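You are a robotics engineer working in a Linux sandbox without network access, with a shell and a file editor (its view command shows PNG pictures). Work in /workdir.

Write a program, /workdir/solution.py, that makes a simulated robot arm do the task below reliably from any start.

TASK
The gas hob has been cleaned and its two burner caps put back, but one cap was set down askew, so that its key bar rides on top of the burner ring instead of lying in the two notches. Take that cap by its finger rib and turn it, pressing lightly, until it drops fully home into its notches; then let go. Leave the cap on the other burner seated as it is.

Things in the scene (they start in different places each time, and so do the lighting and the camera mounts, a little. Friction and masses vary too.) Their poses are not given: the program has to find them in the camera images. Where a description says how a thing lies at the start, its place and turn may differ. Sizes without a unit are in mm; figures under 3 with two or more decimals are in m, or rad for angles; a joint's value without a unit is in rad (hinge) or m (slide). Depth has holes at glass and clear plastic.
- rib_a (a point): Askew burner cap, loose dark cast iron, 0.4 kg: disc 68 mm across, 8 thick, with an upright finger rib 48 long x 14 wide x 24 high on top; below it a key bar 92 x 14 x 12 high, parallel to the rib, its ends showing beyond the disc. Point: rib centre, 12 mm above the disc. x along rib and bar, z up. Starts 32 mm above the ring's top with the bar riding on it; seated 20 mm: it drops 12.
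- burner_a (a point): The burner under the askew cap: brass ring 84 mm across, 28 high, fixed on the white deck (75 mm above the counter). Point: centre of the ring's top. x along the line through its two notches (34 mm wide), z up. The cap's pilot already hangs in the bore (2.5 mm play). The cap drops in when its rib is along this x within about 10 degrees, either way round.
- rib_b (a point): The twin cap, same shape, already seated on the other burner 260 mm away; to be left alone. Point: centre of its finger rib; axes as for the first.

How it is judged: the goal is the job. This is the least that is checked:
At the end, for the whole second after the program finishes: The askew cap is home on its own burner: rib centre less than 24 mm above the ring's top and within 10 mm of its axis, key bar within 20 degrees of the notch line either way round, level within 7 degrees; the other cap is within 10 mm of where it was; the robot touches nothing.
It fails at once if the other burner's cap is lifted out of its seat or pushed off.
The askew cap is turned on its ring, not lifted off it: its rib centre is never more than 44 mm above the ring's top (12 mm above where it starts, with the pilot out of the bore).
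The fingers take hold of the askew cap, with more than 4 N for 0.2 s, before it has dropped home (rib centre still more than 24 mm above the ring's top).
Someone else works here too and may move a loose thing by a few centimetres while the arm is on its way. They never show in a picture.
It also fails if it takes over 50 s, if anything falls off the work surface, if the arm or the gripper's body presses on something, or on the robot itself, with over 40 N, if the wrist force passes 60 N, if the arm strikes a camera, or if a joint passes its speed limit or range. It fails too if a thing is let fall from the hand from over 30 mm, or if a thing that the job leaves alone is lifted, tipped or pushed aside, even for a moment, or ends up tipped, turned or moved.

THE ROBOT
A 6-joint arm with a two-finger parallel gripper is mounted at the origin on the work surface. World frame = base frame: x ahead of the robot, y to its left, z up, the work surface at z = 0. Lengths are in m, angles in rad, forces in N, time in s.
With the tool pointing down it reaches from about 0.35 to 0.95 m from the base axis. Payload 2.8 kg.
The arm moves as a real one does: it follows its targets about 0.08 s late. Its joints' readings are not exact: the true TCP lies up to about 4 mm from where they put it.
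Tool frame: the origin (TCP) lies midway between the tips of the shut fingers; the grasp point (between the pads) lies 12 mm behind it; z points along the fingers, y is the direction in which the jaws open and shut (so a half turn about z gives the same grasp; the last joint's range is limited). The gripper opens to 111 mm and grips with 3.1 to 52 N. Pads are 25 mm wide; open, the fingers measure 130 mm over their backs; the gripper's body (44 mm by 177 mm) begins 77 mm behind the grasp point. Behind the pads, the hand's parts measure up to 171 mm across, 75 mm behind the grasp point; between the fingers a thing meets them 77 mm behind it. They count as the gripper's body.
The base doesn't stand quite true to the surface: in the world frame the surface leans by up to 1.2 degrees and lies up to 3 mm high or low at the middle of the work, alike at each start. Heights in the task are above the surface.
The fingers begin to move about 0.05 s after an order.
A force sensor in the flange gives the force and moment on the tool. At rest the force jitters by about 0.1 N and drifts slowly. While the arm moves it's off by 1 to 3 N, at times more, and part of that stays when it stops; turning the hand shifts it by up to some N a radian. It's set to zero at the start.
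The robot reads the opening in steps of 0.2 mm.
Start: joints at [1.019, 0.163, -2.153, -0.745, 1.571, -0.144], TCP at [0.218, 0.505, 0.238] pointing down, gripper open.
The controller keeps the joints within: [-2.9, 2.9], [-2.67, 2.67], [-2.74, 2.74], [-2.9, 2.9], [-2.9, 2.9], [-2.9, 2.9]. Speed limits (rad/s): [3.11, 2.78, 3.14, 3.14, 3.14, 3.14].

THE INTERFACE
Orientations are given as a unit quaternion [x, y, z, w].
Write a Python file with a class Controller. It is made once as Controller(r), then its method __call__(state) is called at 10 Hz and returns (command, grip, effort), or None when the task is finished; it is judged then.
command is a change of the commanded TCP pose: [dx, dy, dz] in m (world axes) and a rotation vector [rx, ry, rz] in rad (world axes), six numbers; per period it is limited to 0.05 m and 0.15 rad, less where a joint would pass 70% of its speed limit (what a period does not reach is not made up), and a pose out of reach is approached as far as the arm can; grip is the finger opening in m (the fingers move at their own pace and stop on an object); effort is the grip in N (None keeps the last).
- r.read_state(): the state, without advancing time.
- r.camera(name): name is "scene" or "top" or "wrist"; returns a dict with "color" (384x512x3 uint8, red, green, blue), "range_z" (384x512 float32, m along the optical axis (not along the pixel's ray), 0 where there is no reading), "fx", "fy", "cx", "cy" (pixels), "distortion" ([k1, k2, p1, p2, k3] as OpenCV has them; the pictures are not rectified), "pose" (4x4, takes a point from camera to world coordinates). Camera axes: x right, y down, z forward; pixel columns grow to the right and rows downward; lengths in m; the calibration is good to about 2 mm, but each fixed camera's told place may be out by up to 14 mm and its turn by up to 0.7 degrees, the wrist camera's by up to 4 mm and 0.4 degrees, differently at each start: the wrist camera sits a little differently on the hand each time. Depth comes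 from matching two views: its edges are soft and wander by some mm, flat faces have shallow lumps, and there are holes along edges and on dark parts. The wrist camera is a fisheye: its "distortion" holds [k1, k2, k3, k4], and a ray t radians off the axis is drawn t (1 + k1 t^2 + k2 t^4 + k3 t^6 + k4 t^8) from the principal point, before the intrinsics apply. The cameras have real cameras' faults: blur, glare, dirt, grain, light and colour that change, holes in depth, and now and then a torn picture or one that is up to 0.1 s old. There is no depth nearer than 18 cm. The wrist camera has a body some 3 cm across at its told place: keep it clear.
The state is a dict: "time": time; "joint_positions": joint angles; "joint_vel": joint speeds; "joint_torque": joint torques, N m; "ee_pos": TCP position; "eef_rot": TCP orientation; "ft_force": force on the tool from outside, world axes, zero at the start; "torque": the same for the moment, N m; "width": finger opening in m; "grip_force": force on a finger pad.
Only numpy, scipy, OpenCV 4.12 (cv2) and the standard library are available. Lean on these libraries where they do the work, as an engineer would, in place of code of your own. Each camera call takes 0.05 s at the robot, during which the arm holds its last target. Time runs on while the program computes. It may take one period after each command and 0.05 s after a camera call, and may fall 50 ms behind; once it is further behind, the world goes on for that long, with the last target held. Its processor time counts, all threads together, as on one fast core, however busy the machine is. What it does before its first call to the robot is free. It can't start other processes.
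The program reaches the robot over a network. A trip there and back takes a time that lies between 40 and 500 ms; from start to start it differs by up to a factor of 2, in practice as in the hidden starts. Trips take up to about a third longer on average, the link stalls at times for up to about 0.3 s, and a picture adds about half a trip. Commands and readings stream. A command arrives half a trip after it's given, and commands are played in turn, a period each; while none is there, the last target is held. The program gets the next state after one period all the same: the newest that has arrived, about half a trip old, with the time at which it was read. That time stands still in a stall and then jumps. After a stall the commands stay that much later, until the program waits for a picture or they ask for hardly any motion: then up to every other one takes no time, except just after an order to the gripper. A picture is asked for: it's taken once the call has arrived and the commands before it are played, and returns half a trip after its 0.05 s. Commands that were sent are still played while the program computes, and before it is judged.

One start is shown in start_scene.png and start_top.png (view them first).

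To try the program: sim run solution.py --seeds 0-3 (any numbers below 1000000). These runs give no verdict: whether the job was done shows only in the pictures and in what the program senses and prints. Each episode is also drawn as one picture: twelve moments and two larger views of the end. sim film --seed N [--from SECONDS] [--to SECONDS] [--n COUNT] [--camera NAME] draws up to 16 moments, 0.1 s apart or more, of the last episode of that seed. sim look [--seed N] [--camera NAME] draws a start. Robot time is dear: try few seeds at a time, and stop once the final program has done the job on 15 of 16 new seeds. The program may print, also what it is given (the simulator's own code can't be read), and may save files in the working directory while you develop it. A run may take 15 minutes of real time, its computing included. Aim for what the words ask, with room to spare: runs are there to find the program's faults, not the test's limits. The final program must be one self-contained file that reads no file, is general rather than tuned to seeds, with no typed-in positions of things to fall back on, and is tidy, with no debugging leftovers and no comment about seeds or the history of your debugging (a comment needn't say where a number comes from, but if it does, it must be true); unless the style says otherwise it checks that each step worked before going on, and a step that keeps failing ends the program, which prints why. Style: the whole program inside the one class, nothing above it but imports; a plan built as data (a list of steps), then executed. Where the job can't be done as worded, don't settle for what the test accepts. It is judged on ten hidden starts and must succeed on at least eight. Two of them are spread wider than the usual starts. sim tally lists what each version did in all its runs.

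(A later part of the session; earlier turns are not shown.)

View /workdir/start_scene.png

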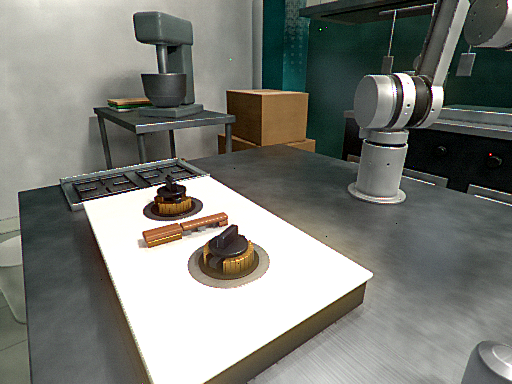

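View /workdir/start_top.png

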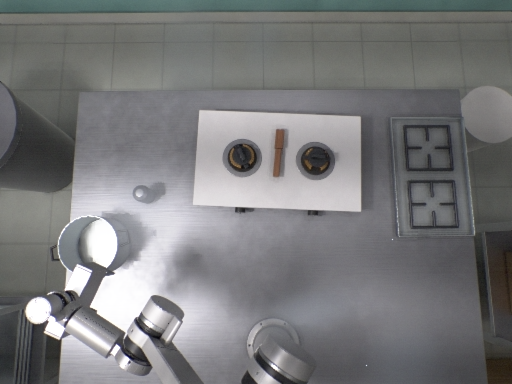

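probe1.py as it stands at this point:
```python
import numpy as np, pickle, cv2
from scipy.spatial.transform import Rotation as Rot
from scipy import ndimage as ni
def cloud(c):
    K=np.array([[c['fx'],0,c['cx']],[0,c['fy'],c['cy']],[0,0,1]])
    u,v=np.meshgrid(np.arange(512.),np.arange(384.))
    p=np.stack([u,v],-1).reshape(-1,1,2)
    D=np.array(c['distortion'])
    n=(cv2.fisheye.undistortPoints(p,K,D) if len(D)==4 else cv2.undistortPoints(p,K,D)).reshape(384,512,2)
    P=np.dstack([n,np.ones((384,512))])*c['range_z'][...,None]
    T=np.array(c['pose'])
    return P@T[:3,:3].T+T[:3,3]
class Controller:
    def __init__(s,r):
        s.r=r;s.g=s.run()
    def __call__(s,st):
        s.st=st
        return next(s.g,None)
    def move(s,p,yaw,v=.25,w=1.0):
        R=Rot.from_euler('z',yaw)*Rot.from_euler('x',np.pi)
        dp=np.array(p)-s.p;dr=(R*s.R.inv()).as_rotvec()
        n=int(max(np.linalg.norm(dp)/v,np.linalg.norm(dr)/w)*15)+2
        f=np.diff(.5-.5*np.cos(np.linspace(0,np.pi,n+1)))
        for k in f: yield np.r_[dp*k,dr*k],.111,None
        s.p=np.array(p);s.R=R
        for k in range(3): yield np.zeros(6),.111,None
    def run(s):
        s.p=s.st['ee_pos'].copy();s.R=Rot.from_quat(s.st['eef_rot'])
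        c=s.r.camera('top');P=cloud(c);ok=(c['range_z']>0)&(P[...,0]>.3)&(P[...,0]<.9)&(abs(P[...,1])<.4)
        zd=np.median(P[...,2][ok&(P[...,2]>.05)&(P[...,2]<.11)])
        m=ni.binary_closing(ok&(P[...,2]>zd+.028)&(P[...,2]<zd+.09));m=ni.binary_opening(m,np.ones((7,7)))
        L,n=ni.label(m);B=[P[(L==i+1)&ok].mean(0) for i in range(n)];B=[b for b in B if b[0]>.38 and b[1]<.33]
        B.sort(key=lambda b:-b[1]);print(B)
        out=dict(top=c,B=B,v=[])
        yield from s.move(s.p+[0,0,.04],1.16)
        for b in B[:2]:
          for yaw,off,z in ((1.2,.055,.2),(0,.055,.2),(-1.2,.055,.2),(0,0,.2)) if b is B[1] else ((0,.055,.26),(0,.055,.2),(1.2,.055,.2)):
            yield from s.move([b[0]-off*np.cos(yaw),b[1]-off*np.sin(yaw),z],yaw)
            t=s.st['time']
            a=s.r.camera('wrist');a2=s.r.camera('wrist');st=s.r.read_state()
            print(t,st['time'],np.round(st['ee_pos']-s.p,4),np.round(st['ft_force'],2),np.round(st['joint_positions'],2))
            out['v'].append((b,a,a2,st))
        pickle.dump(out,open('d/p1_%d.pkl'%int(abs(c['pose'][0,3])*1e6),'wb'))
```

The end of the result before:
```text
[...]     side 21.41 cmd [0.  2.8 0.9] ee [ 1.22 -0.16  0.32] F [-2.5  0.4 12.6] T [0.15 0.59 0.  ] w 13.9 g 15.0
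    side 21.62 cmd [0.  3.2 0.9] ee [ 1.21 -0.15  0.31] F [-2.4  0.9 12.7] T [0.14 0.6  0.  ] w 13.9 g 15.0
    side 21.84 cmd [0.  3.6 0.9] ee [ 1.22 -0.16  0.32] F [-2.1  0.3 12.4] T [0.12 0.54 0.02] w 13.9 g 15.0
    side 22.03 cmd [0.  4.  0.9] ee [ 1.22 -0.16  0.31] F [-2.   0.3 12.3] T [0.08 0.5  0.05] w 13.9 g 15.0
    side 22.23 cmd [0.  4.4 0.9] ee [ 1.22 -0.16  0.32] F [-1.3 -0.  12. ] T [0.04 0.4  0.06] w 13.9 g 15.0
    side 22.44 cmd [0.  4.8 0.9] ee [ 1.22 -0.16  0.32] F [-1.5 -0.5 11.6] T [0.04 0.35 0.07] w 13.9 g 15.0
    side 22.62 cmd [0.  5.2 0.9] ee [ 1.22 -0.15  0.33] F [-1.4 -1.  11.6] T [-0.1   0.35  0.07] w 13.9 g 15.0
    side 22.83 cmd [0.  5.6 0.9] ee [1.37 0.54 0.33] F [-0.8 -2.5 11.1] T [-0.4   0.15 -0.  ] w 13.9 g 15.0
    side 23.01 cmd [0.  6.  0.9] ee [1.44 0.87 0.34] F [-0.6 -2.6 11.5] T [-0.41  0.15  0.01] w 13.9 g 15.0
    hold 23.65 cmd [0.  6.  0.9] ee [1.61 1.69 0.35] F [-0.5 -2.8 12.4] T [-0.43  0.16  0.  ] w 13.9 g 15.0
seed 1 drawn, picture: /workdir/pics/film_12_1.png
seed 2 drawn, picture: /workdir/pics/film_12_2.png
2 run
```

```bash
cd /workdir; python3 - <<'E'
s=open('probe2.py').read()
s=s[:s.index("    def run(s):")]+'''    def run(s):
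        import pickle
        s.p=s.st['ee_pos'].copy();s.R=Rotation.from_quat(s.st['eef_rot'])
        yield from s.move([.55,0.05,.25],0.5)
        L=[]
        def go(d,n):
            for i in range(n):
                yield s.cmd(np.array(d)*1e-3);L.append((s.p.copy(),s.st))
        for ax in (2,1):
            e=np.eye(3)[ax]
            for v,n in ((-.2,20),(0,8),(.2,20),(0,8),(-1,4),(0,10),(1,4),(0,10),(-1,1),(0,10),(1,1),(0,10)):
                yield from go(e*v,n)
        pickle.dump(L,open('d/free.pkl','wb'))
'''
open('probe3.py','w').write(s)
E
sim run probe3.py --seeds 2; python3 - <<'E'
import pickle,numpy as np
np.set_printoptions(precision=2,suppress=True,linewidth=200)
L=pickle.load(open('/workdir/d/free.pkl','rb'));p0=np.array([.55,.05,.25]);q0=L[0][1]['joint_positions'];t0=L[0][1]['joint_torque']
for p,s in L[::2]: print('%.2f'%s['time'],(p-p0)*1e3,(s['ee_pos']-p0)*1e3,(s['joint_positions']-q0)*1e3,s['joint_torque'][:4],s['ft_force'][2].round(1))
E
```

```text
seed 2: ran (27.02 s)
  peaks (forces smoothed over 0.04 s; joint_speed as a share of its limit): {'wrist_N': 0.49, 'joint_speed': 0.16}
seed 2 drawn, picture: /workdir/pics/film_13_2.png
1 run
4.28 [ 0.  -0.  -0.2] [0.24 0.37 0.6 ] [0. 0. 0. 0. 0. 0.] [-13.85  -2.8   28.21  -0.19] 0.0
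4.47 [ 0.  -0.  -0.6] [0.24 0.37 0.59] [-0.   -0.01 -0.01  0.   -0.    0.  ] [-13.65  -2.99  28.21  -0.14] 0.0
4.64 [ 0. -0. -1.] [0.24 0.37 0.6 ] [ 0.01 -0.01 -0.    0.   -0.   -0.01] [-13.49  -0.86  27.49  -0.58] 0.4
4.88 [ 0.  -0.  -1.4] [0.24 0.37 0.6 ] [-0.   -0.   -0.01 -0.    0.   -0.  ] [-13.25   5.85  24.87  -2.59] 0.1
5.07 [ 0.  -0.  -1.8] [ 0.15  0.37 -0.48] [-0.    1.96 -0.01  0.01 -0.   -0.  ] [-13.07  -1.08  21.6   -5.08] -0.1
5.26 [ 0.  -0.  -2.2] [ 0.12  0.37 -0.82] [-0.    2.59  0.   -0.    0.    0.  ] [-12.89   0.36  17.36  -8.36] 0.1
5.47 [ 0.  -0.  -2.6] [ 1.    0.32 -0.3 ] [-0.    3.21 -0.01 -3.95 -0.   -0.01] [-12.68   0.38  11.34  -8.51] 0.2
5.63 [ 0. -0. -3.] [ 1.44  0.3  -0.18] [-0.    3.82 -0.   -5.97  0.   -0.  ] [-12.54   0.22   6.17  -8.52] 0.3
5.86 [ 0.  -0.  -3.4] [ 0.69  0.34 -1.44] [-0.01  4.65 -2.57 -7.99 -0.    0.  ] [-12.32   0.21   6.42  -8.57] 0.3
6.07 [ 0.  -0.  -3.8] [ 0.39  0.36 -2.19] [ 0.    5.44 -3.98 -9.67  0.   -0.  ] [-12.11   0.25   6.08  -8.53] 0.4
6.28 [ 0. -0. -4.] [ 0.29  0.36 -2.7 ] [ -0.01   6.2   -4.85 -11.14  -0.     0.01] [-11.91   0.24   6.05  -8.51] 0.2
6.47 [ 0. -0. -4.] [ 0.26  0.36 -3.14] [ -0.01   6.95  -5.53 -12.51  -0.01  -0.01] [-11.72   0.21   6.04  -8.52] 0.2
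6.64 [ 0. -0. -4.] [ 0.23  0.37 -3.43] [  0.     7.45  -5.91 -13.24  -0.    -0.  ] [-11.56  -0.5    6.11  -8.53] 0.3
6.88 [ 0. -0. -4.] [ 0.23  0.36 -3.44] [ -0.01   7.46  -5.92 -13.28  -0.     0.  ] [-11.32  -0.77   6.07  -8.5 ] 0.3
7.08 [ 0.  -0.  -3.8] [ 0.23  0.37 -3.44] [ -0.     7.46  -5.92 -13.27  -0.     0.  ] [-11.14  -1.15   6.07  -8.5 ] 0.2
7.26 [ 0.  -0.  -3.4] [ 0.23  0.37 -3.44] [ -0.     7.46  -5.92 -13.27  -0.    -0.  ] [-10.97  -1.5    6.08  -8.5 ] 0.1
7.43 [ 0. -0. -3.] [ 0.23  0.36 -3.43] [ -0.01   7.45  -5.92 -13.28  -0.     0.  ] [-10.8   -3.97   6.69  -8.06] 0.3
7.67 [ 0.  -0.  -2.6] [ 0.23  0.37 -3.45] [ -0.     7.47  -5.92 -13.27   0.     0.  ] [-10.57 -11.88   9.41  -5.95] 0.3
7.88 [ 0.  -0.  -2.2] [ 0.23  0.36 -3.44] [ -0.01   7.47  -5.92 -13.27  -0.    -0.01] [-10.37 -22.01  13.01  -3.13] 0.1
8.07 [ 0.  -0.  -1.8] [ 0.23  0.37 -3.44] [ -0.     7.46  -5.91 -13.27   0.     0.  ] [-10.18 -34.11  17.35   0.26] 0.5
8.27 [ 0.  -0.  -1.4] [-0.7   0.42 -4.32] [-0.    7.46 -5.91 -9.22 -0.   -0.01] [-10.   -48.89  22.66  -0.21] 0.1
8.46 [ 0. -0. -1.] [-1.12  0.44 -3.48] [-0.    4.99 -5.91 -6.91 -0.01 -0.  ] [ -9.82 -44.63  29.03  -0.21] -0.2
8.68 [ 0.  -0.  -0.6] [-0.18  0.39 -1.29] [ 0.    2.66 -3.17 -5.03 -0.   -0.  ] [ -9.6  -44.65  28.07  -0.18] 0.0
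8.88 [ 0.  -0.  -0.2] [ 0.07  0.38 -0.64] [ 0.    1.95 -1.92 -3.45 -0.   -0.01] [ -9.41 -45.39  28.39  -0.22] -0.4
9.07 [ 0. -0. -0.] [ 0.18  0.37 -0.1 ] [ 0.    1.16 -1.08 -2.1  -0.    0.01] [ -9.23 -45.21  28.4   -0.22] -0.3
9.25 [ 0. -0. -0.] [0.21 0.37 0.32] [ 0.    0.46 -0.45 -0.86  0.   -0.  ] [ -9.05 -45.22  28.44  -0.22] -0.4
9.46 [ 0. -0. -0.] [0.25 0.36 0.68] [-0.01 -0.15  0.03  0.07 -0.    0.01] [ -8.84 -44.59  28.37  -0.23] 0.1
9.62 [ 0. -0. -0.] [0.24 0.37 0.67] [-0.   -0.15  0.02  0.08 -0.01  0.  ] [ -8.69 -44.37  28.37  -0.24] -0.3
9.87 [ 0. -0. -1.] [0.24 0.37 0.67] [-0.   -0.14  0.03  0.08  0.01 -0.  ] [ -8.46 -43.92  28.35  -0.24] -0.2
10.07 [ 0. -0. -3.] [0.25 0.37 0.67] [ 0.   -0.14  0.03  0.08 -0.   -0.01] [ -8.26 -43.53  28.33  -0.25] -0.5
10.28 [ 0. -0. -4.] [0.24 0.36 0.67] [-0.01 -0.14  0.03  0.09 -0.01 -0.  ] [ -8.06 -27.57  23.16  -3.74] -0.5
10.47 [ 0. -0. -4.] [1.   0.33 1.39] [-0.   -0.14  0.02 -3.2  -0.   -0.01] [-7.87  4.63 11.33 -8.63] -0.9
10.66 [ 0. -0. -4.] [2.05 0.27 0.3 ] [  0.     3.91  -1.09 -10.79   0.    -0.  ] [-7.7  -1.49  5.72 -8.45] -0.1
10.87 [ 0. -0. -4.] [ 0.68  0.34 -2.58] [ -0.     6.73  -4.5  -12.27   0.     0.01] [-7.49 -0.78  6.16 -8.52] -0.0
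11.06 [ 0. -0. -4.] [ 0.42  0.36 -3.01] [ -0.     7.02  -5.36 -12.87   0.    -0.  ] [-7.31  0.24  6.07 -8.51] 0.1
11.28 [ 0. -0. -3.] [ 0.29  0.37 -3.28] [  0.01   7.27  -5.73 -13.12  -0.    -0.  ] [-7.1   0.05  6.05 -8.51] 0.6
11.46 [ 0. -0. -1.] [ 0.26  0.36 -3.34] [ -0.01   7.33  -5.83 -13.2   -0.    -0.  ] [-6.93  0.13  6.04 -8.51] 0.3
11.65 [ 0. -0. -0.] [ 0.24  0.2  -3.36] [ -0.     7.34  -5.86 -13.23  -0.71  -0.01] [ -6.74 -12.42   9.94  -5.9 ] 0.5
11.83 [ 0. -0. -0.] [ 0.15  0.2  -3.44] [ -0.     7.33  -5.83 -12.75  -0.72  -0.  ] [ -6.58 -39.53  19.89   0.62] 1.0
12.08 [ 0. -0. -0.] [-1.38  0.28 -2.72] [-0.01  3.15 -4.29 -2.19 -0.71 -0.  ] [ -6.32 -43.54  28.38  -0.22] -0.1
12.28 [ 0. -0. -0.] [-0.21  0.23 -0.19] [ 0.    0.6  -1.36 -0.9  -0.7  -0.01] [ -6.14 -44.08  28.31  -0.22] -0.2
12.47 [ 0. -0. -0.] [0.06 0.21 0.27] [-0.    0.27 -0.5  -0.29 -0.71  0.01] [ -5.96 -45.24  28.4   -0.25] -0.3
12.66 [ 0. -0. -1.] [0.17 0.21 0.5 ] [-0.    0.06 -0.18 -0.09 -0.71  0.  ] [ -5.77 -45.07  28.41  -0.23] -0.2
12.87 [ 0. -0. -1.] [0.21 0.2  0.58] [-0.   -0.03 -0.05  0.01 -0.71 -0.  ] [ -5.57 -45.12  28.44  -0.24] 0.1
13.05 [ 0. -0. -1.] [0.22 0.2  0.6 ] [-0.01 -0.03 -0.03  0.03 -0.71 -0.  ] [ -5.4  -33.86  24.79  -2.68] -0.3
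13.28 [ 0. -0. -1.] [0.22 0.2  0.59] [-0.01 -0.03 -0.03  0.03 -0.71  0.  ] [ -5.18 -27.83  21.99  -5.28] 0.1
13.47 [ 0. -0. -1.] [0.22 0.21 0.6 ] [ 0.   -0.03 -0.03  0.03 -0.71  0.  ] [ -4.99 -20.72  19.37  -7.35] -0.4
13.66 [ 0. -0. -1.] [0.22 0.21 0.59] [ 0.   -0.03 -0.03  0.03 -0.71 -0.  ] [ -4.79 -14.21  16.95  -9.26] -0.1
13.88 [ 0. -0. -0.] [0.77 0.17 1.12] [-0.   -0.03 -0.03 -2.39 -0.71  0.  ] [-4.6  -6.52 14.11 -8.52] -0.4
14.06 [ 0. -0. -0.] [0.88 0.17 1.23] [-0.   -0.03 -0.03 -2.86 -0.7  -0.  ] [-4.42 -1.91 12.22 -8.29] -0.4
14.26 [ 0. -0. -0.] [0.89 0.35 1.23] [ 0.01 -0.03 -0.03 -2.86  0.05  0.  ] [-4.22 -6.46 14.13 -4.95] -0.3
14.47 [ 0. -0. -0.] [0.89 0.35 1.23] [-0.   -0.04 -0.03 -2.86  0.06 -0.01] [-4.03 -6.22 14.1  -3.01] -0.2
14.67 [ 0. -0. -0.] [0.89 0.34 1.23] [-0.   -0.03 -0.03 -2.86  0.05 -0.01] [-3.83 -6.22 14.12 -1.17] -0.2
14.82 [ 0.  -0.2 -0. ] [0.89 0.35 1.23] [ 0.01 -0.03 -0.03 -2.86  0.06 -0.  ] [-3.68 -6.24 14.12  0.32] -0.4
15.07 [ 0.  -0.6 -0. ] [0.37 0.37 0.74] [-0.   -0.04 -0.03 -0.59  0.05  0.  ] [-3.44 -6.23 14.1  -0.24] -0.2
15.27 [ 0. -1. -0.] [0.28 0.38 0.65] [-0.01 -0.03 -0.03 -0.21  0.06 -0.  ] [-5.18 -6.53 13.99 -0.24] -0.2
15.47 [ 0.  -1.4 -0. ] [0.25 0.38 0.62] [-0.   -0.03 -0.03 -0.06  0.05 -0.87] [-9.14 -7.32 13.66 -0.24] 0.1
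15.68 [ 0.  -1.8 -0. ] [0.23 0.38 0.6 ] [-0.   -0.03 -0.03 -0.01  0.06 -1.69] [-14.77  -8.39  13.2   -0.25] -0.0
15.84 [ 0.  -2.2 -0. ] [0.24 0.23 0.6 ] [-0.28 -0.04 -0.03  0.    0.06 -2.51] [-16.9   -9.5   12.68  -0.24] 0.1
16.05 [ 0.  -2.6 -0. ] [ 0.37 -1.18  0.6 ] [-2.83 -0.03 -0.03  0.01  0.05 -3.31] [-15.18 -11.18  11.85  -0.24] 0.3
16.27 [ 0. -3. -0.] [ 0.43 -1.76  0.6 ] [-3.89 -0.04 -0.03 -0.01  0.05 -4.09] [-15.4  -13.28  10.8   -0.26] -0.0
16.44 [ 0.  -3.4 -0. ] [ 0.45 -2.11  0.6 ] [-4.52 -0.03 -0.04 -0.    0.05 -4.88] [-15.42 -15.22   9.81  -0.3 ] -0.2
16.68 [ 0.  -3.8 -0. ] [ 0.49 -2.57  0.6 ] [-5.37 -0.04 -0.03  0.    0.06 -5.68] [-15.43 -18.17   8.3   -0.34] 0.1
16.79 [ 0. -4. -0.] [ 0.52 -2.81  0.6 ] [-5.79 -0.04 -0.03 -0.01  0.05 -5.67] [-15.42 -19.79   7.44  -0.36] -0.1
17.06 [ 0. -4. -0.] [ 0.56 -3.35  0.61] [-6.77 -0.04 -0.03 -0.    0.06 -6.78] [-15.24 -23.82   5.31  -0.43] -0.1
17.27 [ 0. -4. -0.] [ 0.59 -3.64  0.6 ] [-7.29 -0.03 -0.03 -0.    0.05 -7.2 ] [-15.21 -27.24   3.5   -0.5 ] -0.3
17.45 [ 0. -4. -0.] [-0.05 -3.59 -0.07] [-7.29 -0.04 -1.42  0.01  0.06 -7.2 ] [-15.07 -29.9    6.3   -0.56] -0.1
17.68 [ 0.  -3.8 -0. ] [-0.05 -3.59 -0.07] [-7.29 -0.04 -1.42  0.    0.06 -7.2 ] [-14.9  -33.35   6.3   -0.62] -0.1
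17.86 [ 0.  -3.4 -0. ] [-0.05 -3.59 -0.08] [-7.29 -0.03 -1.42  0.01  0.05 -7.21] [-14.78 -36.17   6.3   -0.67] -0.1
18.06 [ 0. -3. -0.] [-0.05 -3.6  -0.07] [-7.3  -0.03 -1.42  0.    0.05 -7.2 ] [-12.41 -38.92   6.52  -0.71] -0.3
18.27 [ 0.  -2.6 -0. ] [-0.05 -3.59 -0.07] [-7.29 -0.04 -1.42  0.    0.05 -7.2 ] [ -7.74 -41.53   7.92  -0.77] -0.1
18.47 [ 0.  -2.2 -0. ] [-0.05 -3.59 -0.08] [-7.29 -0.03 -1.42 -0.    0.06 -7.2 ] [ -1.85 -43.56   9.31  -0.78] 0.4
18.68 [ 0.  -1.8 -0. ] [-0.05 -3.6  -0.08] [-7.29 -0.03 -1.42 -0.    0.05 -5.5 ] [  6.85 -45.55  11.09  -0.8 ] -0.3
18.88 [ 0.  -1.4 -0. ] [-0.05 -3.59 -0.07] [-7.29 -0.03 -1.41 -0.01  0.05 -4.35] [ 16.32 -46.99  12.81  -0.8 ] -0.1
18.97 [ 0. -1. -0.] [-0.07 -3.3  -0.07] [-6.75 -0.03 -1.41 -0.    0.05 -3.89] [ 15.65 -47.58  13.69  -0.8 ] -0.1
19.27 [ 0.  -0.6 -0. ] [-0.27 -1.1  -0.07] [-2.77 -0.04 -1.42 -0.    0.06 -2.65] [ 14.06 -49.27  16.84  -0.77] -0.1
19.47 [ 0.  -0.2 -0. ] [-0.32 -0.5  -0.07] [-1.66 -0.04 -1.41  0.01  0.06 -1.74] [ 14.39 -49.67  19.15  -0.75] 0.1
19.66 [ 0. -0. -0.] [-0.36 -0.27 -0.07] [-0.94 -0.04 -1.42 -0.   -0.67 -1.01] [ 14.5  -49.95  21.55  -0.72] -0.0
19.88 [ 0. -0. -0.] [-0.41  0.19 -0.08] [-0.11 -0.03 -1.42  0.   -0.67 -0.19] [ 14.51 -49.89  24.56  -0.66] 0.1
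20.06 [ 0. -0. -0.] [-0.42  0.32 -0.08] [ 0.12 -0.03 -1.42  0.   -0.67  0.02] [ 14.29 -50.02  26.85  -0.63] -0.1
20.27 [ 0. -0. -0.] [-0.42  0.32 -0.07] [ 0.12 -0.04 -1.42  0.   -0.66  0.02] [ 14.14 -50.13  29.68  -0.57] -0.1
20.48 [ 0. -1. -0.] [0.14 0.29 0.52] [ 0.13 -0.04 -0.21 -0.01 -0.67  0.02] [ 14.02 -50.23  27.86  -0.52] 0.1
20.68 [ 0. -3. -0.] [0.31 0.28 0.7 ] [ 0.12 -0.04  0.17  0.   -0.66  0.02] [ 13.9  -50.32  28.29  -0.48] -0.3
20.88 [ 0. -4. -0.] [0.36 0.27 1.29] [ 0.12 -1.11  0.17 -0.   -0.67  0.02] [ -0.26 -43.69  26.95  -0.5 ] -0.2
21.06 [ 0. -4. -0.] [0.37 0.28 1.45] [ 0.13 -1.41  0.17  0.01 -0.66 -4.24] [-19.26 -43.12  24.9   -0.57] -0.2
21.27 [ 0. -4. -0.] [ 0.6  -2.27  1.46] [-4.49 -1.42  0.17  0.   -0.67 -6.73] [-15.01 -40.66  22.61  -0.64] -0.1
21.43 [ 0. -4. -0.] [ 0.68 -3.21  1.45] [-6.21 -1.41  0.17  0.01 -0.67 -7.  ] [-15.15 -38.91  21.11  -0.68] -0.1
21.66 [ 0. -4. -0.] [ 0.72 -3.7   1.46] [-7.1  -1.42  0.17 -0.   -0.67 -7.19] [-15.31 -36.2   18.8   -0.75] 0.1
21.88 [ 0. -3. -0.] [ 0.73 -3.77  1.46] [-7.23 -1.43  0.18  0.01 -0.65 -7.25] [-15.36 -33.68  16.65  -0.82] 0.2
22.07 [ 0. -1. -0.] [ 0.73 -3.78  1.45] [-7.24 -1.42  0.17  0.01 -0.66 -7.27] [-15.38 -31.34  14.66  -0.87] -0.2
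22.27 [ 0. -0. -0.] [ 0.73 -3.78  1.46] [-7.24 -1.42  0.17  0.   -0.66 -7.29] [ -2.98 -27.22  13.73  -0.88] -0.0
22.48 [ 0. -0. -0.] [ 0.73 -3.6   1.45] [-7.22 -1.41  0.16  0.    0.08 -2.75] [ 18.31 -21.15  13.73  -0.81] 0.0
22.66 [ 0. -0. -0.] [ 0.55 -1.45  1.45] [-3.32 -1.42  0.17  0.    0.09 -0.63] [ 14.17 -16.34  13.56  -0.76] -0.1
22.87 [ 0. -0. -0.] [ 0.43 -0.06  1.46] [-0.8  -1.43  0.17 -0.    0.09 -0.25] [ 14.25 -10.81  13.26  -0.71] 0.1
23.06 [ 0. -0. -0.] [0.4  0.33 1.46] [-0.09 -1.42  0.17 -0.01  0.08 -0.11] [14.37 -5.72 12.99 -0.67] 0.3
23.26 [ 0. -1. -0.] [0.38 0.41 1.45] [ 0.06 -1.42  0.17  0.01  0.08 -0.03] [14.43 -0.41 12.7  -0.63] 0.3
23.48 [ 0. -1. -0.] [0.39 0.42 1.46] [ 0.07 -1.41  0.17 -0.01  0.09 -0.02] [14.46  5.35 12.39 -0.56] 0.4
23.67 [ 0. -1. -0.] [0.32 0.43 0.74] [ 0.08 -0.1   0.17  0.    0.1  -0.02] [ 6.63 -1.12 11.4  -0.57] 0.3
23.88 [ 0. -1. -0.] [0.31 0.43 0.62] [ 0.08  0.1   0.17  0.    0.09 -0.01] [ 2.64 -1.5  10.66 -0.56] 0.4
24.07 [ 0. -1. -0.] [0.31 0.43 0.62] [ 0.08  0.11  0.17  0.    0.09 -0.9 ] [-1.74 -2.84  9.96 -0.53] 0.2
24.24 [ 0. -1. -0.] [0.31 0.43 0.62] [ 0.08  0.11  0.17  0.    0.09 -1.63] [-5.74 -4.09  9.34 -0.52] 0.3
24.48 [ 0. -0. -0.] [0.32 0.43 0.62] [ 0.08  0.11  0.17 -0.01  0.09 -1.63] [-11.07  -5.75   8.48  -0.49] 0.3
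24.68 [ 0. -0. -0.] [0.31 0.42 0.62] [ 0.07  0.11  0.17  0.    0.08 -1.63] [-9.95 -6.31  8.16 -0.45] 0.3
24.88 [ 0. -0. -0.] [0.31 0.42 0.62] [ 0.07  0.11  0.17 -0.01  0.09 -1.63] [-10.55  -6.96   7.97  -0.4 ] 0.5
25.06 [ 0. -0. -0.] [0.31 0.43 0.62] [ 0.08  0.11  0.17  0.    0.09 -1.63] [-10.63  -7.55   7.7   -0.36] 0.4
25.27 [ 0. -0. -0.] [0.31 0.43 0.62] [ 0.07  0.11  0.17 -0.    0.09 -0.79] [-10.62  -8.25   7.39  -0.31] 0.6
```

```bash
cd /workdir; python3 - <<'E'
s=open('probe2.py').read()
s=s.replace("z-.017","z-.012")
s=s[:s.index("        s.grip=0;s.eff=15")]+'''        s.grip=0;s.eff=5.5
        for i in range(10):
            yield s.cmd()
        s.pr('close')
        for i in range(12):
            if s.st['ft_force'][2]-s.f0[2]>20: break
            yield s.cmd(np.array([0,0,-.0003]))
            if i%2:s.pr('down')
        for i in range(12):
            yield s.cmd()
            if i%2:s.pr('hold')
        d=s.half_turn(ms[1]['notch']-a);n=int(abs(d)/.04);print(d)
        for i in range(n+8):
            yield s.cmd(dr=np.array([0,0,d/n*(i<n)]))
            if i%2:s.pr('turn')
        for i in range(36):
            if s.st['ft_force'][2]-s.f0[2]>20: break
            yield s.cmd(np.array([0,0,-.0005*(i<28)]))
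            if i%2:s.pr('follow')
        s.grip=.05
        for i in range(8): yield s.cmd()
        s.pr('open')
        yield from s.move([*xy,z+.07],a+d)
        print(s.measure_cap(s.r.camera('wrist'),b))
'''
open('probe4.py','w').write(s)
E
sim run probe4.py --seeds 2-3
```

```text
seed 2: ran (28.26 s, 0.15 s of it while the program computed)
  peaks (forces smoothed over 0.04 s; joint_speed as a share of its limit): {'wrist_N': 10.59, 'joint_speed': 0.44}
  printed:
    {'xy': array([ 0.61325624, -0.12093755]), 'angle': np.float64(-1.417663022576555), 'top_z': np.float64(0.13769994266040508), 'lift': np.float64(0.011974075326616332), 'slope': array([-0.0060794 ,  0.01767188]), 'notch': np.float64(-0.7504915783575618), 'notch_fit': np.float64(0.8184283773885362)}
    {'xy': array([ 0.61257439, -0.11684994]), 'angle': np.float64(-1.411603347903383), 'top_z': np.float64(0.1379292929665819), 'lift': np.float64(0.011965886166337869), 'slope': array([-0.01137468,  0.01788931]), 'notch': np.float64(-0.7330382858376184), 'notch_fit': np.float64(0.9275337848169684)}
    close 15.77 cmd [0. 0. 0.] ee [0.17 0.37 0.32] F [0.3 0.5 0.3] T [-0.01 -0.06 -0.01] w 13.9 g 5.5
    down 15.92 cmd [ 0.   0.  -0.6] ee [0.17 0.36 0.32] F [-0.1  0.4  0.4] T [-0.02 -0.06 -0.01] w 13.9 g 5.5
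    down 16.17 cmd [ 0.   0.  -1.2] ee [0.17 0.37 0.32] F [0.3 0.2 0.3] T [-0.01 -0.05 -0.01] w 13.9 g 5.5
    down 16.36 cmd [ 0.   0.  -1.8] ee [0.19 0.36 0.32] F [-0.4  0.6 -2. ] T [ 0.03  0.08 -0.  ] w 13.9 g 5.5
    down 16.55 cmd [ 0.   0.  -2.4] ee [0.36 0.31 0.56] F [ 0.2  0.1 -3. ] T [ 0.01  0.02 -0.01] w 13.9 g 5.5
    down 16.74 cmd [ 0.  0. -3.] ee [0.76 0.17 0.26] F [-1.5  0.4  8.1] T [ 0.11  0.36 -0.  ] w 14.1 g 5.5
    down 16.96 cmd [ 0.   0.  -3.6] ee [1.13 0.04 0.02] F [-2.6  0.4 10. ] T [ 0.04  0.49 -0.01] w 14.1 g 5.5
    hold 17.17 cmd [ 0.   0.  -3.6] ee [ 1.27 -0.01 -0.49] F [-2.6  0.  10. ] T [-0.02  0.46 -0.  ] w 14.1 g 5.5
    hold 17.37 cmd [ 0.   0.  -3.6] ee [ 1.37 -0.06 -0.98] F [-2.3  0.1 10. ] T [-0.05  0.45 -0.  ] w 14.1 g 5.5
    hold 17.55 cmd [ 0.   0.  -3.6] ee [ 1.37 -0.05 -1.03] F [-2.6 -0.   9.9] T [-0.04  0.49 -0.  ] w 14.1 g 5.5
    hold 17.75 cmd [ 0.   0.  -3.6] ee [ 1.38 -0.06 -1.03] F [-2.6  0.1  9.9] T [-0.04  0.48 -0.01] w 14.1 g 5.5
    hold 17.93 cmd [ 0.   0.  -3.6] ee [ 1.37 -0.05 -1.02] F [-2.6 -0.  10.2] T [-0.04  0.48 -0.  ] w 14.1 g 5.5
    hold 18.16 cmd [ 0.   0.  -3.6] ee [ 1.37 -0.05 -1.04] F [-2.2 -0.1 10.1] T [-0.03  0.48  0.  ] w 14.1 g 5.5
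    0.6785650620657644
    turn 18.36 cmd [ 0.   0.  -3.6] ee [ 1.37 -0.05 -1.03] F [-2.5 -0.2 10.2] T [-0.04  0.48 -0.01] w 14.1 g 5.5
    turn 18.54 cmd [ 0.   0.  -3.6] ee [ 1.39 -0.05 -1.02] F [-1.  -0.3  8.4] T [-0.06  0.18 -0.05] w 14.1 g 5.5
    turn 18.74 cmd [ 0.   0.  -3.6] ee [ 1.38 -0.04 -1.04] F [0.2 0.4 8.1] T [-0.02  0.01 -0.06] w 14.1 g 5.5
    turn 18.95 cmd [ 0.   0.  -3.6] ee [ 1.37 -0.03 -1.05] F [ 0.2 -0.   7.2] T [ 0.01 -0.03 -0.07] w 13.9 g 5.5
    turn 19.15 cmd [ 0.   0.  -3.6] ee [ 1.36 -0.02 -1.06] F [ 0.3 -0.6  7. ] T [ 0.03 -0.04 -0.06] w 13.9 g 5.5
    turn 19.38 cmd [ 0.   0.  -3.6] ee [ 1.37 -0.02 -1.05] F [ 0.4 -0.6  6. ] T [ 0.05 -0.06 -0.06] w 13.9 g 5.5
    turn 19.55 cmd [ 0.   0.  -3.6] ee [ 1.34 -0.01 -1.09] F [ 0.5 -0.9  4.7] T [ 0.07 -0.11 -0.05] w 13.9 g 5.5
    turn 19.76 cmd [ 0.   0.  -3.6] ee [ 1.26  0.03 -1.18] F [ 0.9 -1.3  0.5] T [ 0.12 -0.06 -0.03] w 13.9 g 5.5
    turn 19.94 cmd [ 0.   0.  -3.6] ee [ 0.92  0.12 -1.98] F [ 0.6 -1.  -3.1] T [-0.01  0.03 -0.02] w 13.9 g 5.5
    turn 20.16 cmd [ 0.   0.  -3.6] ee [ 0.28  0.33 -2.76] F [ 0.6 -1.5 -3.1] T [ 0.02  0.01 -0.02] w 13.9 g 5.5
    turn 20.37 cmd [ 0.   0.  -3.6] ee [ 0.29  0.33 -2.76] F [ 0.4 -1.6 -3.3] T [ 0.03  0.02 -0.02] w 13.9 g 5.5
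    turn 20.55 cmd [ 0.   0.  -3.6] ee [ 0.29  0.33 -2.75] F [ 0.6 -1.8 -3.4] T [ 0.03  0.01 -0.03] w 13.9 g 5.5
    follow 20.77 cmd [ 0.   0.  -4.6] ee [ 0.29  0.33 -2.76] F [ 0.5 -1.5 -3.4] T [ 0.03  0.01 -0.02] w 13.9 g 5.5
    follow 20.98 cmd [ 0.   0.  -5.6] ee [ 0.25  0.34 -2.91] F [ 0.8 -1.6 -3.2] T [ 0.03  0.02 -0.01] w 13.9 g 5.5
    follow 21.15 cmd [ 0.   0.  -6.6] ee [-0.22  0.49 -4.63] F [ 0.6 -1.8 -3.3] T [ 0.03  0.01 -0.02] w 13.9 g 5.5
    follow 21.37 cmd [ 0.   0.  -7.6] ee [ 0.17  0.37 -5.27] F [ 0.5 -1.6 -3.4] T [ 0.03  0.01 -0.02] w 13.9 g 5.5
    follow 21.55 cmd [ 0.   0.  -8.6] ee [ 0.54  0.14 -5.76] F [ 0.8 -1.6 -3.2] T [ 0.02  0.01 -0.02] w 13.9 g 5.5
    follow 21.74 cmd [ 0.   0.  -9.6] ee [-0.13 -0.12 -7.2 ] F [ 0.6 -1.6 -3.2] T [ 0.01  0.03 -0.02] w 13.9 g 5.5
    follow 21.98 cmd [  0.    0.  -10.6] ee [ 0.07 -0.19 -8.18] F [ 0.8 -2.  -2.9] T [ 0.02  0.02 -0.02] w 13.9 g 5.5
    follow 22.16 cmd [  0.    0.  -11.6] ee [ 0.11 -0.19 -9.06] F [ 0.4 -1.9 -3.1] T [ 0.03  0.02 -0.01] w 13.9 g 5.5
    follow 22.37 cmd [  0.    0.  -12.6] ee [  0.12  -0.2  -10.1 ] F [ 0.8 -1.7 -3. ] T [ 0.02  0.02 -0.02] w 13.9 g 5.5
    follow 22.57 cmd [  0.    0.  -13.6] ee [  0.13  -0.2  -11.09] F [ 0.6 -2.  -3.3] T [ 0.03  0.01 -0.02] w 13.9 g 5.5
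    follow 22.77 cmd [  0.    0.  -14.6] ee [  0.12  -0.2  -12.1 ] F [ 0.5 -2.1 -2.9] T [ 0.02  0.01 -0.02] w 13.9 g 5.5
    follow 22.96 cmd [  0.    0.  -15.6] ee [  0.37  -0.29 -12.77] F [-0.1 -1.5 -0.6] T [ 0.05  0.02 -0.02] w 13.9 g 5.5
    follow 23.17 cmd [  0.    0.  -16.6] ee [  0.92  -0.45 -13.09] F [-0.9 -1.5  7.1] T [ 0.12  0.23 -0.02] w 14.1 g 5.5
    follow 23.37 cmd [  0.    0.  -17.6] ee [  1.45  -0.65 -13.3 ] F [-1.7 -1.3 10.7] T [ 0.03  0.36 -0.02] w 14.1 g 5.5
    follow 23.55 cmd [  0.    0.  -17.6] ee [  1.62  -0.74 -14.07] F [-1.6 -2.5 10.2] T [-0.11  0.35 -0.03] w 14.1 g 5.5
    follow 23.76 cmd [  0.    0.  -17.6] ee [  1.78  -0.8  -14.95] F [-1.5 -2.6 10.3] T [-0.18  0.28 -0.03] w 14.1 g 5.5
    follow 23.95 cmd [  0.    0.  -17.6] ee [  1.79  -0.8  -15.06] F [-1.5 -2.8 10.5] T [-0.19  0.29 -0.03] w 14.1 g 5.5
    follow 24.16 cmd [  0.    0.  -17.6] ee [  1.79  -0.8  -15.06] F [-1.4 -2.8 10.6] T [-0.19  0.29 -0.03] w 14.1 g 5.5
    open 24.96 cmd [  0.    0.  -17.6] ee [  0.63  -0.37 -16.61] F [ 0.7 -1.9  0.1] T [ 0.01  0.02 -0.02] w 49.8 g 0.0
    {'xy': array([ 0.61298978, -0.11874568]), 'angle': np.float64(-0.7339884101386214), 'top_z': np.float64(0.12575326309612225), 'lift': np.float64(-0.00014728144408807098), 'slope': array([-0.01091721,  0.01673577]), 'notch': np.float64(-0.7330382858376184), 'notch_fit': np.float64(0.8876564165151736)}
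seed 3: ran (30.45 s, 0.1 s of it while the program computed)
  peaks (forces smoothed over 0.04 s; joint_speed as a share of its limit): {'wrist_N': 12.89, 'joint_speed': 0.45}
  printed:
    {'xy': array([ 0.43648573, -0.13427738]), 'angle': np.float64(0.7961822220297825), 'top_z': np.float64(0.1415882228281654), 'lift': np.float64(0.011871643127110101), 'slope': array([-0.01145511,  0.01699771]), 'notch': np.float64(-0.3665191429188092), 'notch_fit': np.float64(0.9697677032934182)}
    {'xy': array([ 0.43837862, -0.1362985 ]), 'angle': np.float64(0.7945133131537925), 'top_z': np.float64(0.14173951967526777), 'lift': np.float64(0.011845434427105395), 'slope': array([-0.00471992,  0.02122106]), 'notch': np.float64(-0.3490658503988659), 'notch_fit': np.float64(0.9687936407512187)}
    close 17.04 cmd [0. 0. 0.] ee [0.14 0.38 0.26] F [0.1 0.  0.7] T [ 0.01 -0.03 -0.02] w 14.1 g 5.5
    down 17.22 cmd [ 0.   0.  -0.6] ee [0.14 0.38 0.26] F [0.2 0.  0.6] T [ 0.01 -0.04 -0.01] w 14.1 g 5.5
    down 17.43 cmd [ 0.   0.  -1.2] ee [0.15 0.38 0.27] F [ 0.1 -0.1 -0.1] T [ 0.01 -0.01 -0.01] w 14.1 g 5.5
    down 17.64 cmd [ 0.   0.  -1.8] ee [0.23 0.33 0.62] F [ 0.   0.4 -3.6] T [0.01 0.03 0.01] w 14.1 g 5.5
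    down 17.84 cmd [ 0.   0.  -2.4] ee [0.52 0.19 0.27] F [-0.1  0.4  0.5] T [-0.04  0.    0.  ] w 14.1 g 5.5
    down 18.04 cmd [ 0.  0. -3.] ee [ 1.31 -0.23  0.04] F [-3.2  1.3 11.9] T [0.28 0.67 0.03] w 14.1 g 5.6
    down 18.24 cmd [ 0.   0.  -3.6] ee [ 1.54 -0.31 -0.34] F [-2.4  2.  11.2] T [0.42 0.54 0.01] w 14.1 g 5.6
    hold 18.45 cmd [ 0.   0.  -3.6] ee [ 1.76 -0.43 -0.83] F [-2.3  2.3 11. ] T [0.44 0.53 0.01] w 14.1 g 5.6
    hold 18.64 cmd [ 0.   0.  -3.6] ee [ 1.84 -0.47 -1.03] F [-2.2  1.7 11.5] T [0.4  0.49 0.01] w 14.1 g 5.6
    hold 18.83 cmd [ 0.   0.  -3.6] ee [ 1.84 -0.47 -1.03] F [-1.7  1.8 11.4] T [0.4  0.49 0.  ] w 14.1 g 5.6
    hold 19.04 cmd [ 0.   0.  -3.6] ee [ 1.84 -0.47 -1.03] F [-2.2  1.8 11.7] T [ 0.4   0.49 -0.  ] w 14.1 g 5.6
    hold 19.25 cmd [ 0.   0.  -3.6] ee [ 1.84 -0.47 -1.03] F [-2.   1.8 11.6] T [ 0.4   0.49 -0.  ] w 14.1 g 5.6
    hold 19.43 cmd [ 0.   0.  -3.6] ee [ 1.84 -0.47 -1.03] F [-2.2  1.8 11.8] T [0.39 0.5  0.01] w 14.1 g 5.6
    -1.1435791635526584
    turn 19.63 cmd [ 0.   0.  -3.6] ee [ 1.84 -0.47 -1.03] F [-2.1  1.9 11.6] T [ 0.4   0.49 -0.01] w 14.1 g 5.6
    turn 19.84 cmd [ 0.   0.  -3.6] ee [ 1.85 -0.49 -1.02] F [ 0.5 -0.1  8.9] T [-0.05  0.01  0.07] w 14.1 g 5.5
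    turn 20.03 cmd [ 0.   0.  -3.6] ee [ 1.85 -0.5  -1.02] F [-0.3 -0.1  8.8] T [-0.07  0.02  0.08] w 14.1 g 5.5
    turn 20.24 cmd [ 0.   0.  -3.6] ee [ 1.84 -0.49 -1.03] F [-0.1 -0.4  7.7] T [-0.07  0.02  0.08] w 14.1 g 5.5
    turn 20.44 cmd [ 0.   0.  -3.6] ee [ 1.83 -0.49 -1.04] F [ 0.1 -0.6  7.5] T [-0.09  0.05  0.07] w 14.1 g 5.5
    turn 20.62 cmd [ 0.   0.  -3.6] ee [ 1.82 -0.49 -1.04] F [ 0.4 -0.8  7.1] T [-0.09  0.06  0.06] w 14.1 g 5.5
    turn 20.84 cmd [ 0.   0.  -3.6] ee [ 1.81 -0.48 -1.06] F [ 0.4 -1.3  6.5] T [-0.08  0.07  0.05] w 14.1 g 5.5
    turn 21.04 cmd [ 0.   0.  -3.6] ee [ 1.81 -0.48 -1.06] F [-0.  -0.9  6. ] T [-0.07  0.07  0.06] w 14.1 g 5.5
    turn 21.25 cmd [ 0.   0.  -3.6] ee [ 1.8  -0.48 -1.07] F [ 0.2 -1.5  5.5] T [-0.08  0.06  0.04] w 14.1 g 5.5
    turn 21.45 cmd [ 0.   0.  -3.6] ee [ 1.79 -0.47 -1.08] F [ 0.  -1.1  4.9] T [-0.06  0.05  0.04] w 14.1 g 5.5
    turn 21.65 cmd [ 0.   0.  -3.6] ee [ 1.78 -0.47 -1.09] F [ 0.  -1.8  3.9] T [-0.09  0.06  0.04] w 14.1 g 5.5
    turn 21.82 cmd [ 0.   0.  -3.6] ee [ 1.76 -0.47 -1.1 ] F [ 0.  -2.2  3.1] T [-0.1   0.06  0.03] w 14.1 g 5.5
    turn 22.05 cmd [ 0.   0.  -3.6] ee [ 1.25 -0.2  -1.44] F [ 0.4 -2.1  0.2] T [-0.15  0.01  0.01] w 13.9 g 5.5
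    turn 22.25 cmd [ 0.   0.  -3.6] ee [ 0.5   0.2  -2.51] F [-0.2 -1.5 -3.7] T [-0.01  0.01 -0.01] w 13.9 g 5.5
    turn 22.43 cmd [ 0.   0.  -3.6] ee [ 0.49  0.2  -2.55] F [-0.4 -1.9 -3.5] T [-0.02  0.01 -0.  ] w 13.9 g 5.5
    turn 22.62 cmd [ 0.   0.  -3.6] ee [ 0.48  0.21 -2.56] F [-0.1 -2.  -3.7] T [-0.02  0.   -0.02] w 13.9 g 5.5
    turn 22.84 cmd [ 0.   0.  -3.6] ee [ 0.48  0.21 -2.56] F [ 0.  -2.2 -3.7] T [-0.01  0.   -0.02] w 13.9 g 5.5
    turn 23.04 cmd [ 0.   0.  -3.6] ee [ 0.49  0.2  -2.56] F [-0.2 -2.  -3.7] T [-0.01  0.01 -0.01] w 13.9 g 5.5
    follow 23.24 cmd [ 0.   0.  -4.6] ee [ 0.18  0.11 -3.14] F [-0.1 -1.8 -3.7] T [-0.03  0.01 -0.01] w 13.9 g 5.5
    follow 23.44 cmd [ 0.   0.  -5.6] ee [-0.15  0.28 -4.14] F [ 0.2 -1.9 -3.5] T [-0.02  0.   -0.01] w 13.9 g 5.5
    follow 23.64 cmd [ 0.   0.  -6.6] ee [ 0.3   0.05 -4.86] F [ 0.2 -1.8 -3.6] T [-0.02 -0.02 -0.02] w 13.9 g 5.5
    follow 23.85 cmd [ 0.   0.  -7.6] ee [-0.17  0.08 -5.96] F [-0.5 -1.9 -3.4] T [-0.02 -0.   -0.01] w 13.9 g 5.5
    follow 24.03 cmd [ 0.   0.  -8.6] ee [ 0.   -0.   -6.72] F [-0.2 -1.9 -3.4] T [-0.02  0.01 -0.01] w 13.9 g 5.5
    follow 24.22 cmd [ 0.   0.  -9.6] ee [ 0.05 -0.03 -7.59] F [-0.6 -2.1 -3.6] T [-0.02  0.   -0.  ] w 13.9 g 5.5
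    follow 24.44 cmd [  0.    0.  -10.6] ee [ 0.08 -0.04 -8.69] F [-0.4 -1.8 -3.2] T [-0.02  0.   -0.01] w 13.9 g 5.5
    follow 24.63 cmd [  0.    0.  -11.6] ee [ 0.09 -0.05 -9.64] F [-0.4 -2.1 -3.6] T [-0.02  0.   -0.01] w 13.9 g 5.5
    follow 24.84 cmd [  0.    0.  -12.6] ee [  0.09  -0.05 -10.68] F [-0.3 -1.9 -3.7] T [-0.02  0.01 -0.02] w 13.9 g 5.5
    follow 25.03 cmd [  0.    0.  -13.6] ee [  0.09  -0.05 -11.63] F [-0.1 -1.7 -3.4] T [-0.01  0.01 -0.01] w 13.9 g 5.5
    follow 25.23 cmd [  0.    0.  -14.6] ee [  0.09  -0.05 -12.63] F [-0.2 -1.5 -3.5] T [-0.01  0.01 -0.01] w 13.9 g 5.5
    follow 25.44 cmd [  0.    0.  -15.6] ee [  0.61  -0.3  -13.13] F [-1.7 -1.7  4.6] T [ 0.14  0.26 -0.01] w 14.1 g 5.5
    follow 25.62 cmd [  0.    0.  -16.6] ee [  1.5   -0.19 -13.24] F [-3.2 -2.  11. ] T [ 0.06  0.55 -0.01] w 14.1 g 5.5
    follow 25.83 cmd [  0.    0.  -17.6] ee [  1.91  -0.31 -13.96] F [-2.9 -1.5 11. ] T [ 0.11  0.47 -0.01] w 14.1 g 5.5
    follow 26.05 cmd [  0.    0.  -17.6] ee [  2.19  -0.41 -14.85] F [-0.4 -2.3 10.9] T [-0.01 -0.02 -0.01] w 14.1 g 5.5
    follow 26.24 cmd [  0.    0.  -17.6] ee [  2.18  -0.4  -15.21] F [-0.4 -2.2 11.1] T [-0.03 -0.07 -0.02] w 14.1 g 5.5
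    follow 26.44 cmd [  0.    0.  -17.6] ee [  2.17  -0.4  -15.21] F [-0.3 -2.  10.9] T [-0.02 -0.06 -0.01] w 14.1 g 5.5
    follow 26.65 cmd [  0.    0.  -17.6] ee [  2.17  -0.4  -15.21] F [-0.4 -2.4 11. ] T [-0.01 -0.06 -0.01] w 14.1 g 5.5
    open 27.44 cmd [  0.    0.  -17.6] ee [  0.99   0.21 -16.26] F [ 0.  -2.1 -0.7] T [-0.02 -0.   -0.01] w 50.1 g 0.0
    {'xy': array([ 0.43935982, -0.13468438]), 'angle': np.float64(-0.3500724533685666), 'top_z': np.float64(0.1297577838424847), 'lift': np.float64(-0.00022183616229810854), 'slope': array([-0.00978857,  0.02315756]), 'notch': np.float64(-0.3665191429188092), 'notch_fit': np.float64(0.9175811798562145)}
seed 2 drawn, picture: /workdir/pics/film_15_2.png
seed 3 drawn, picture: /workdir/pics/film_15_3.png
2 run
```

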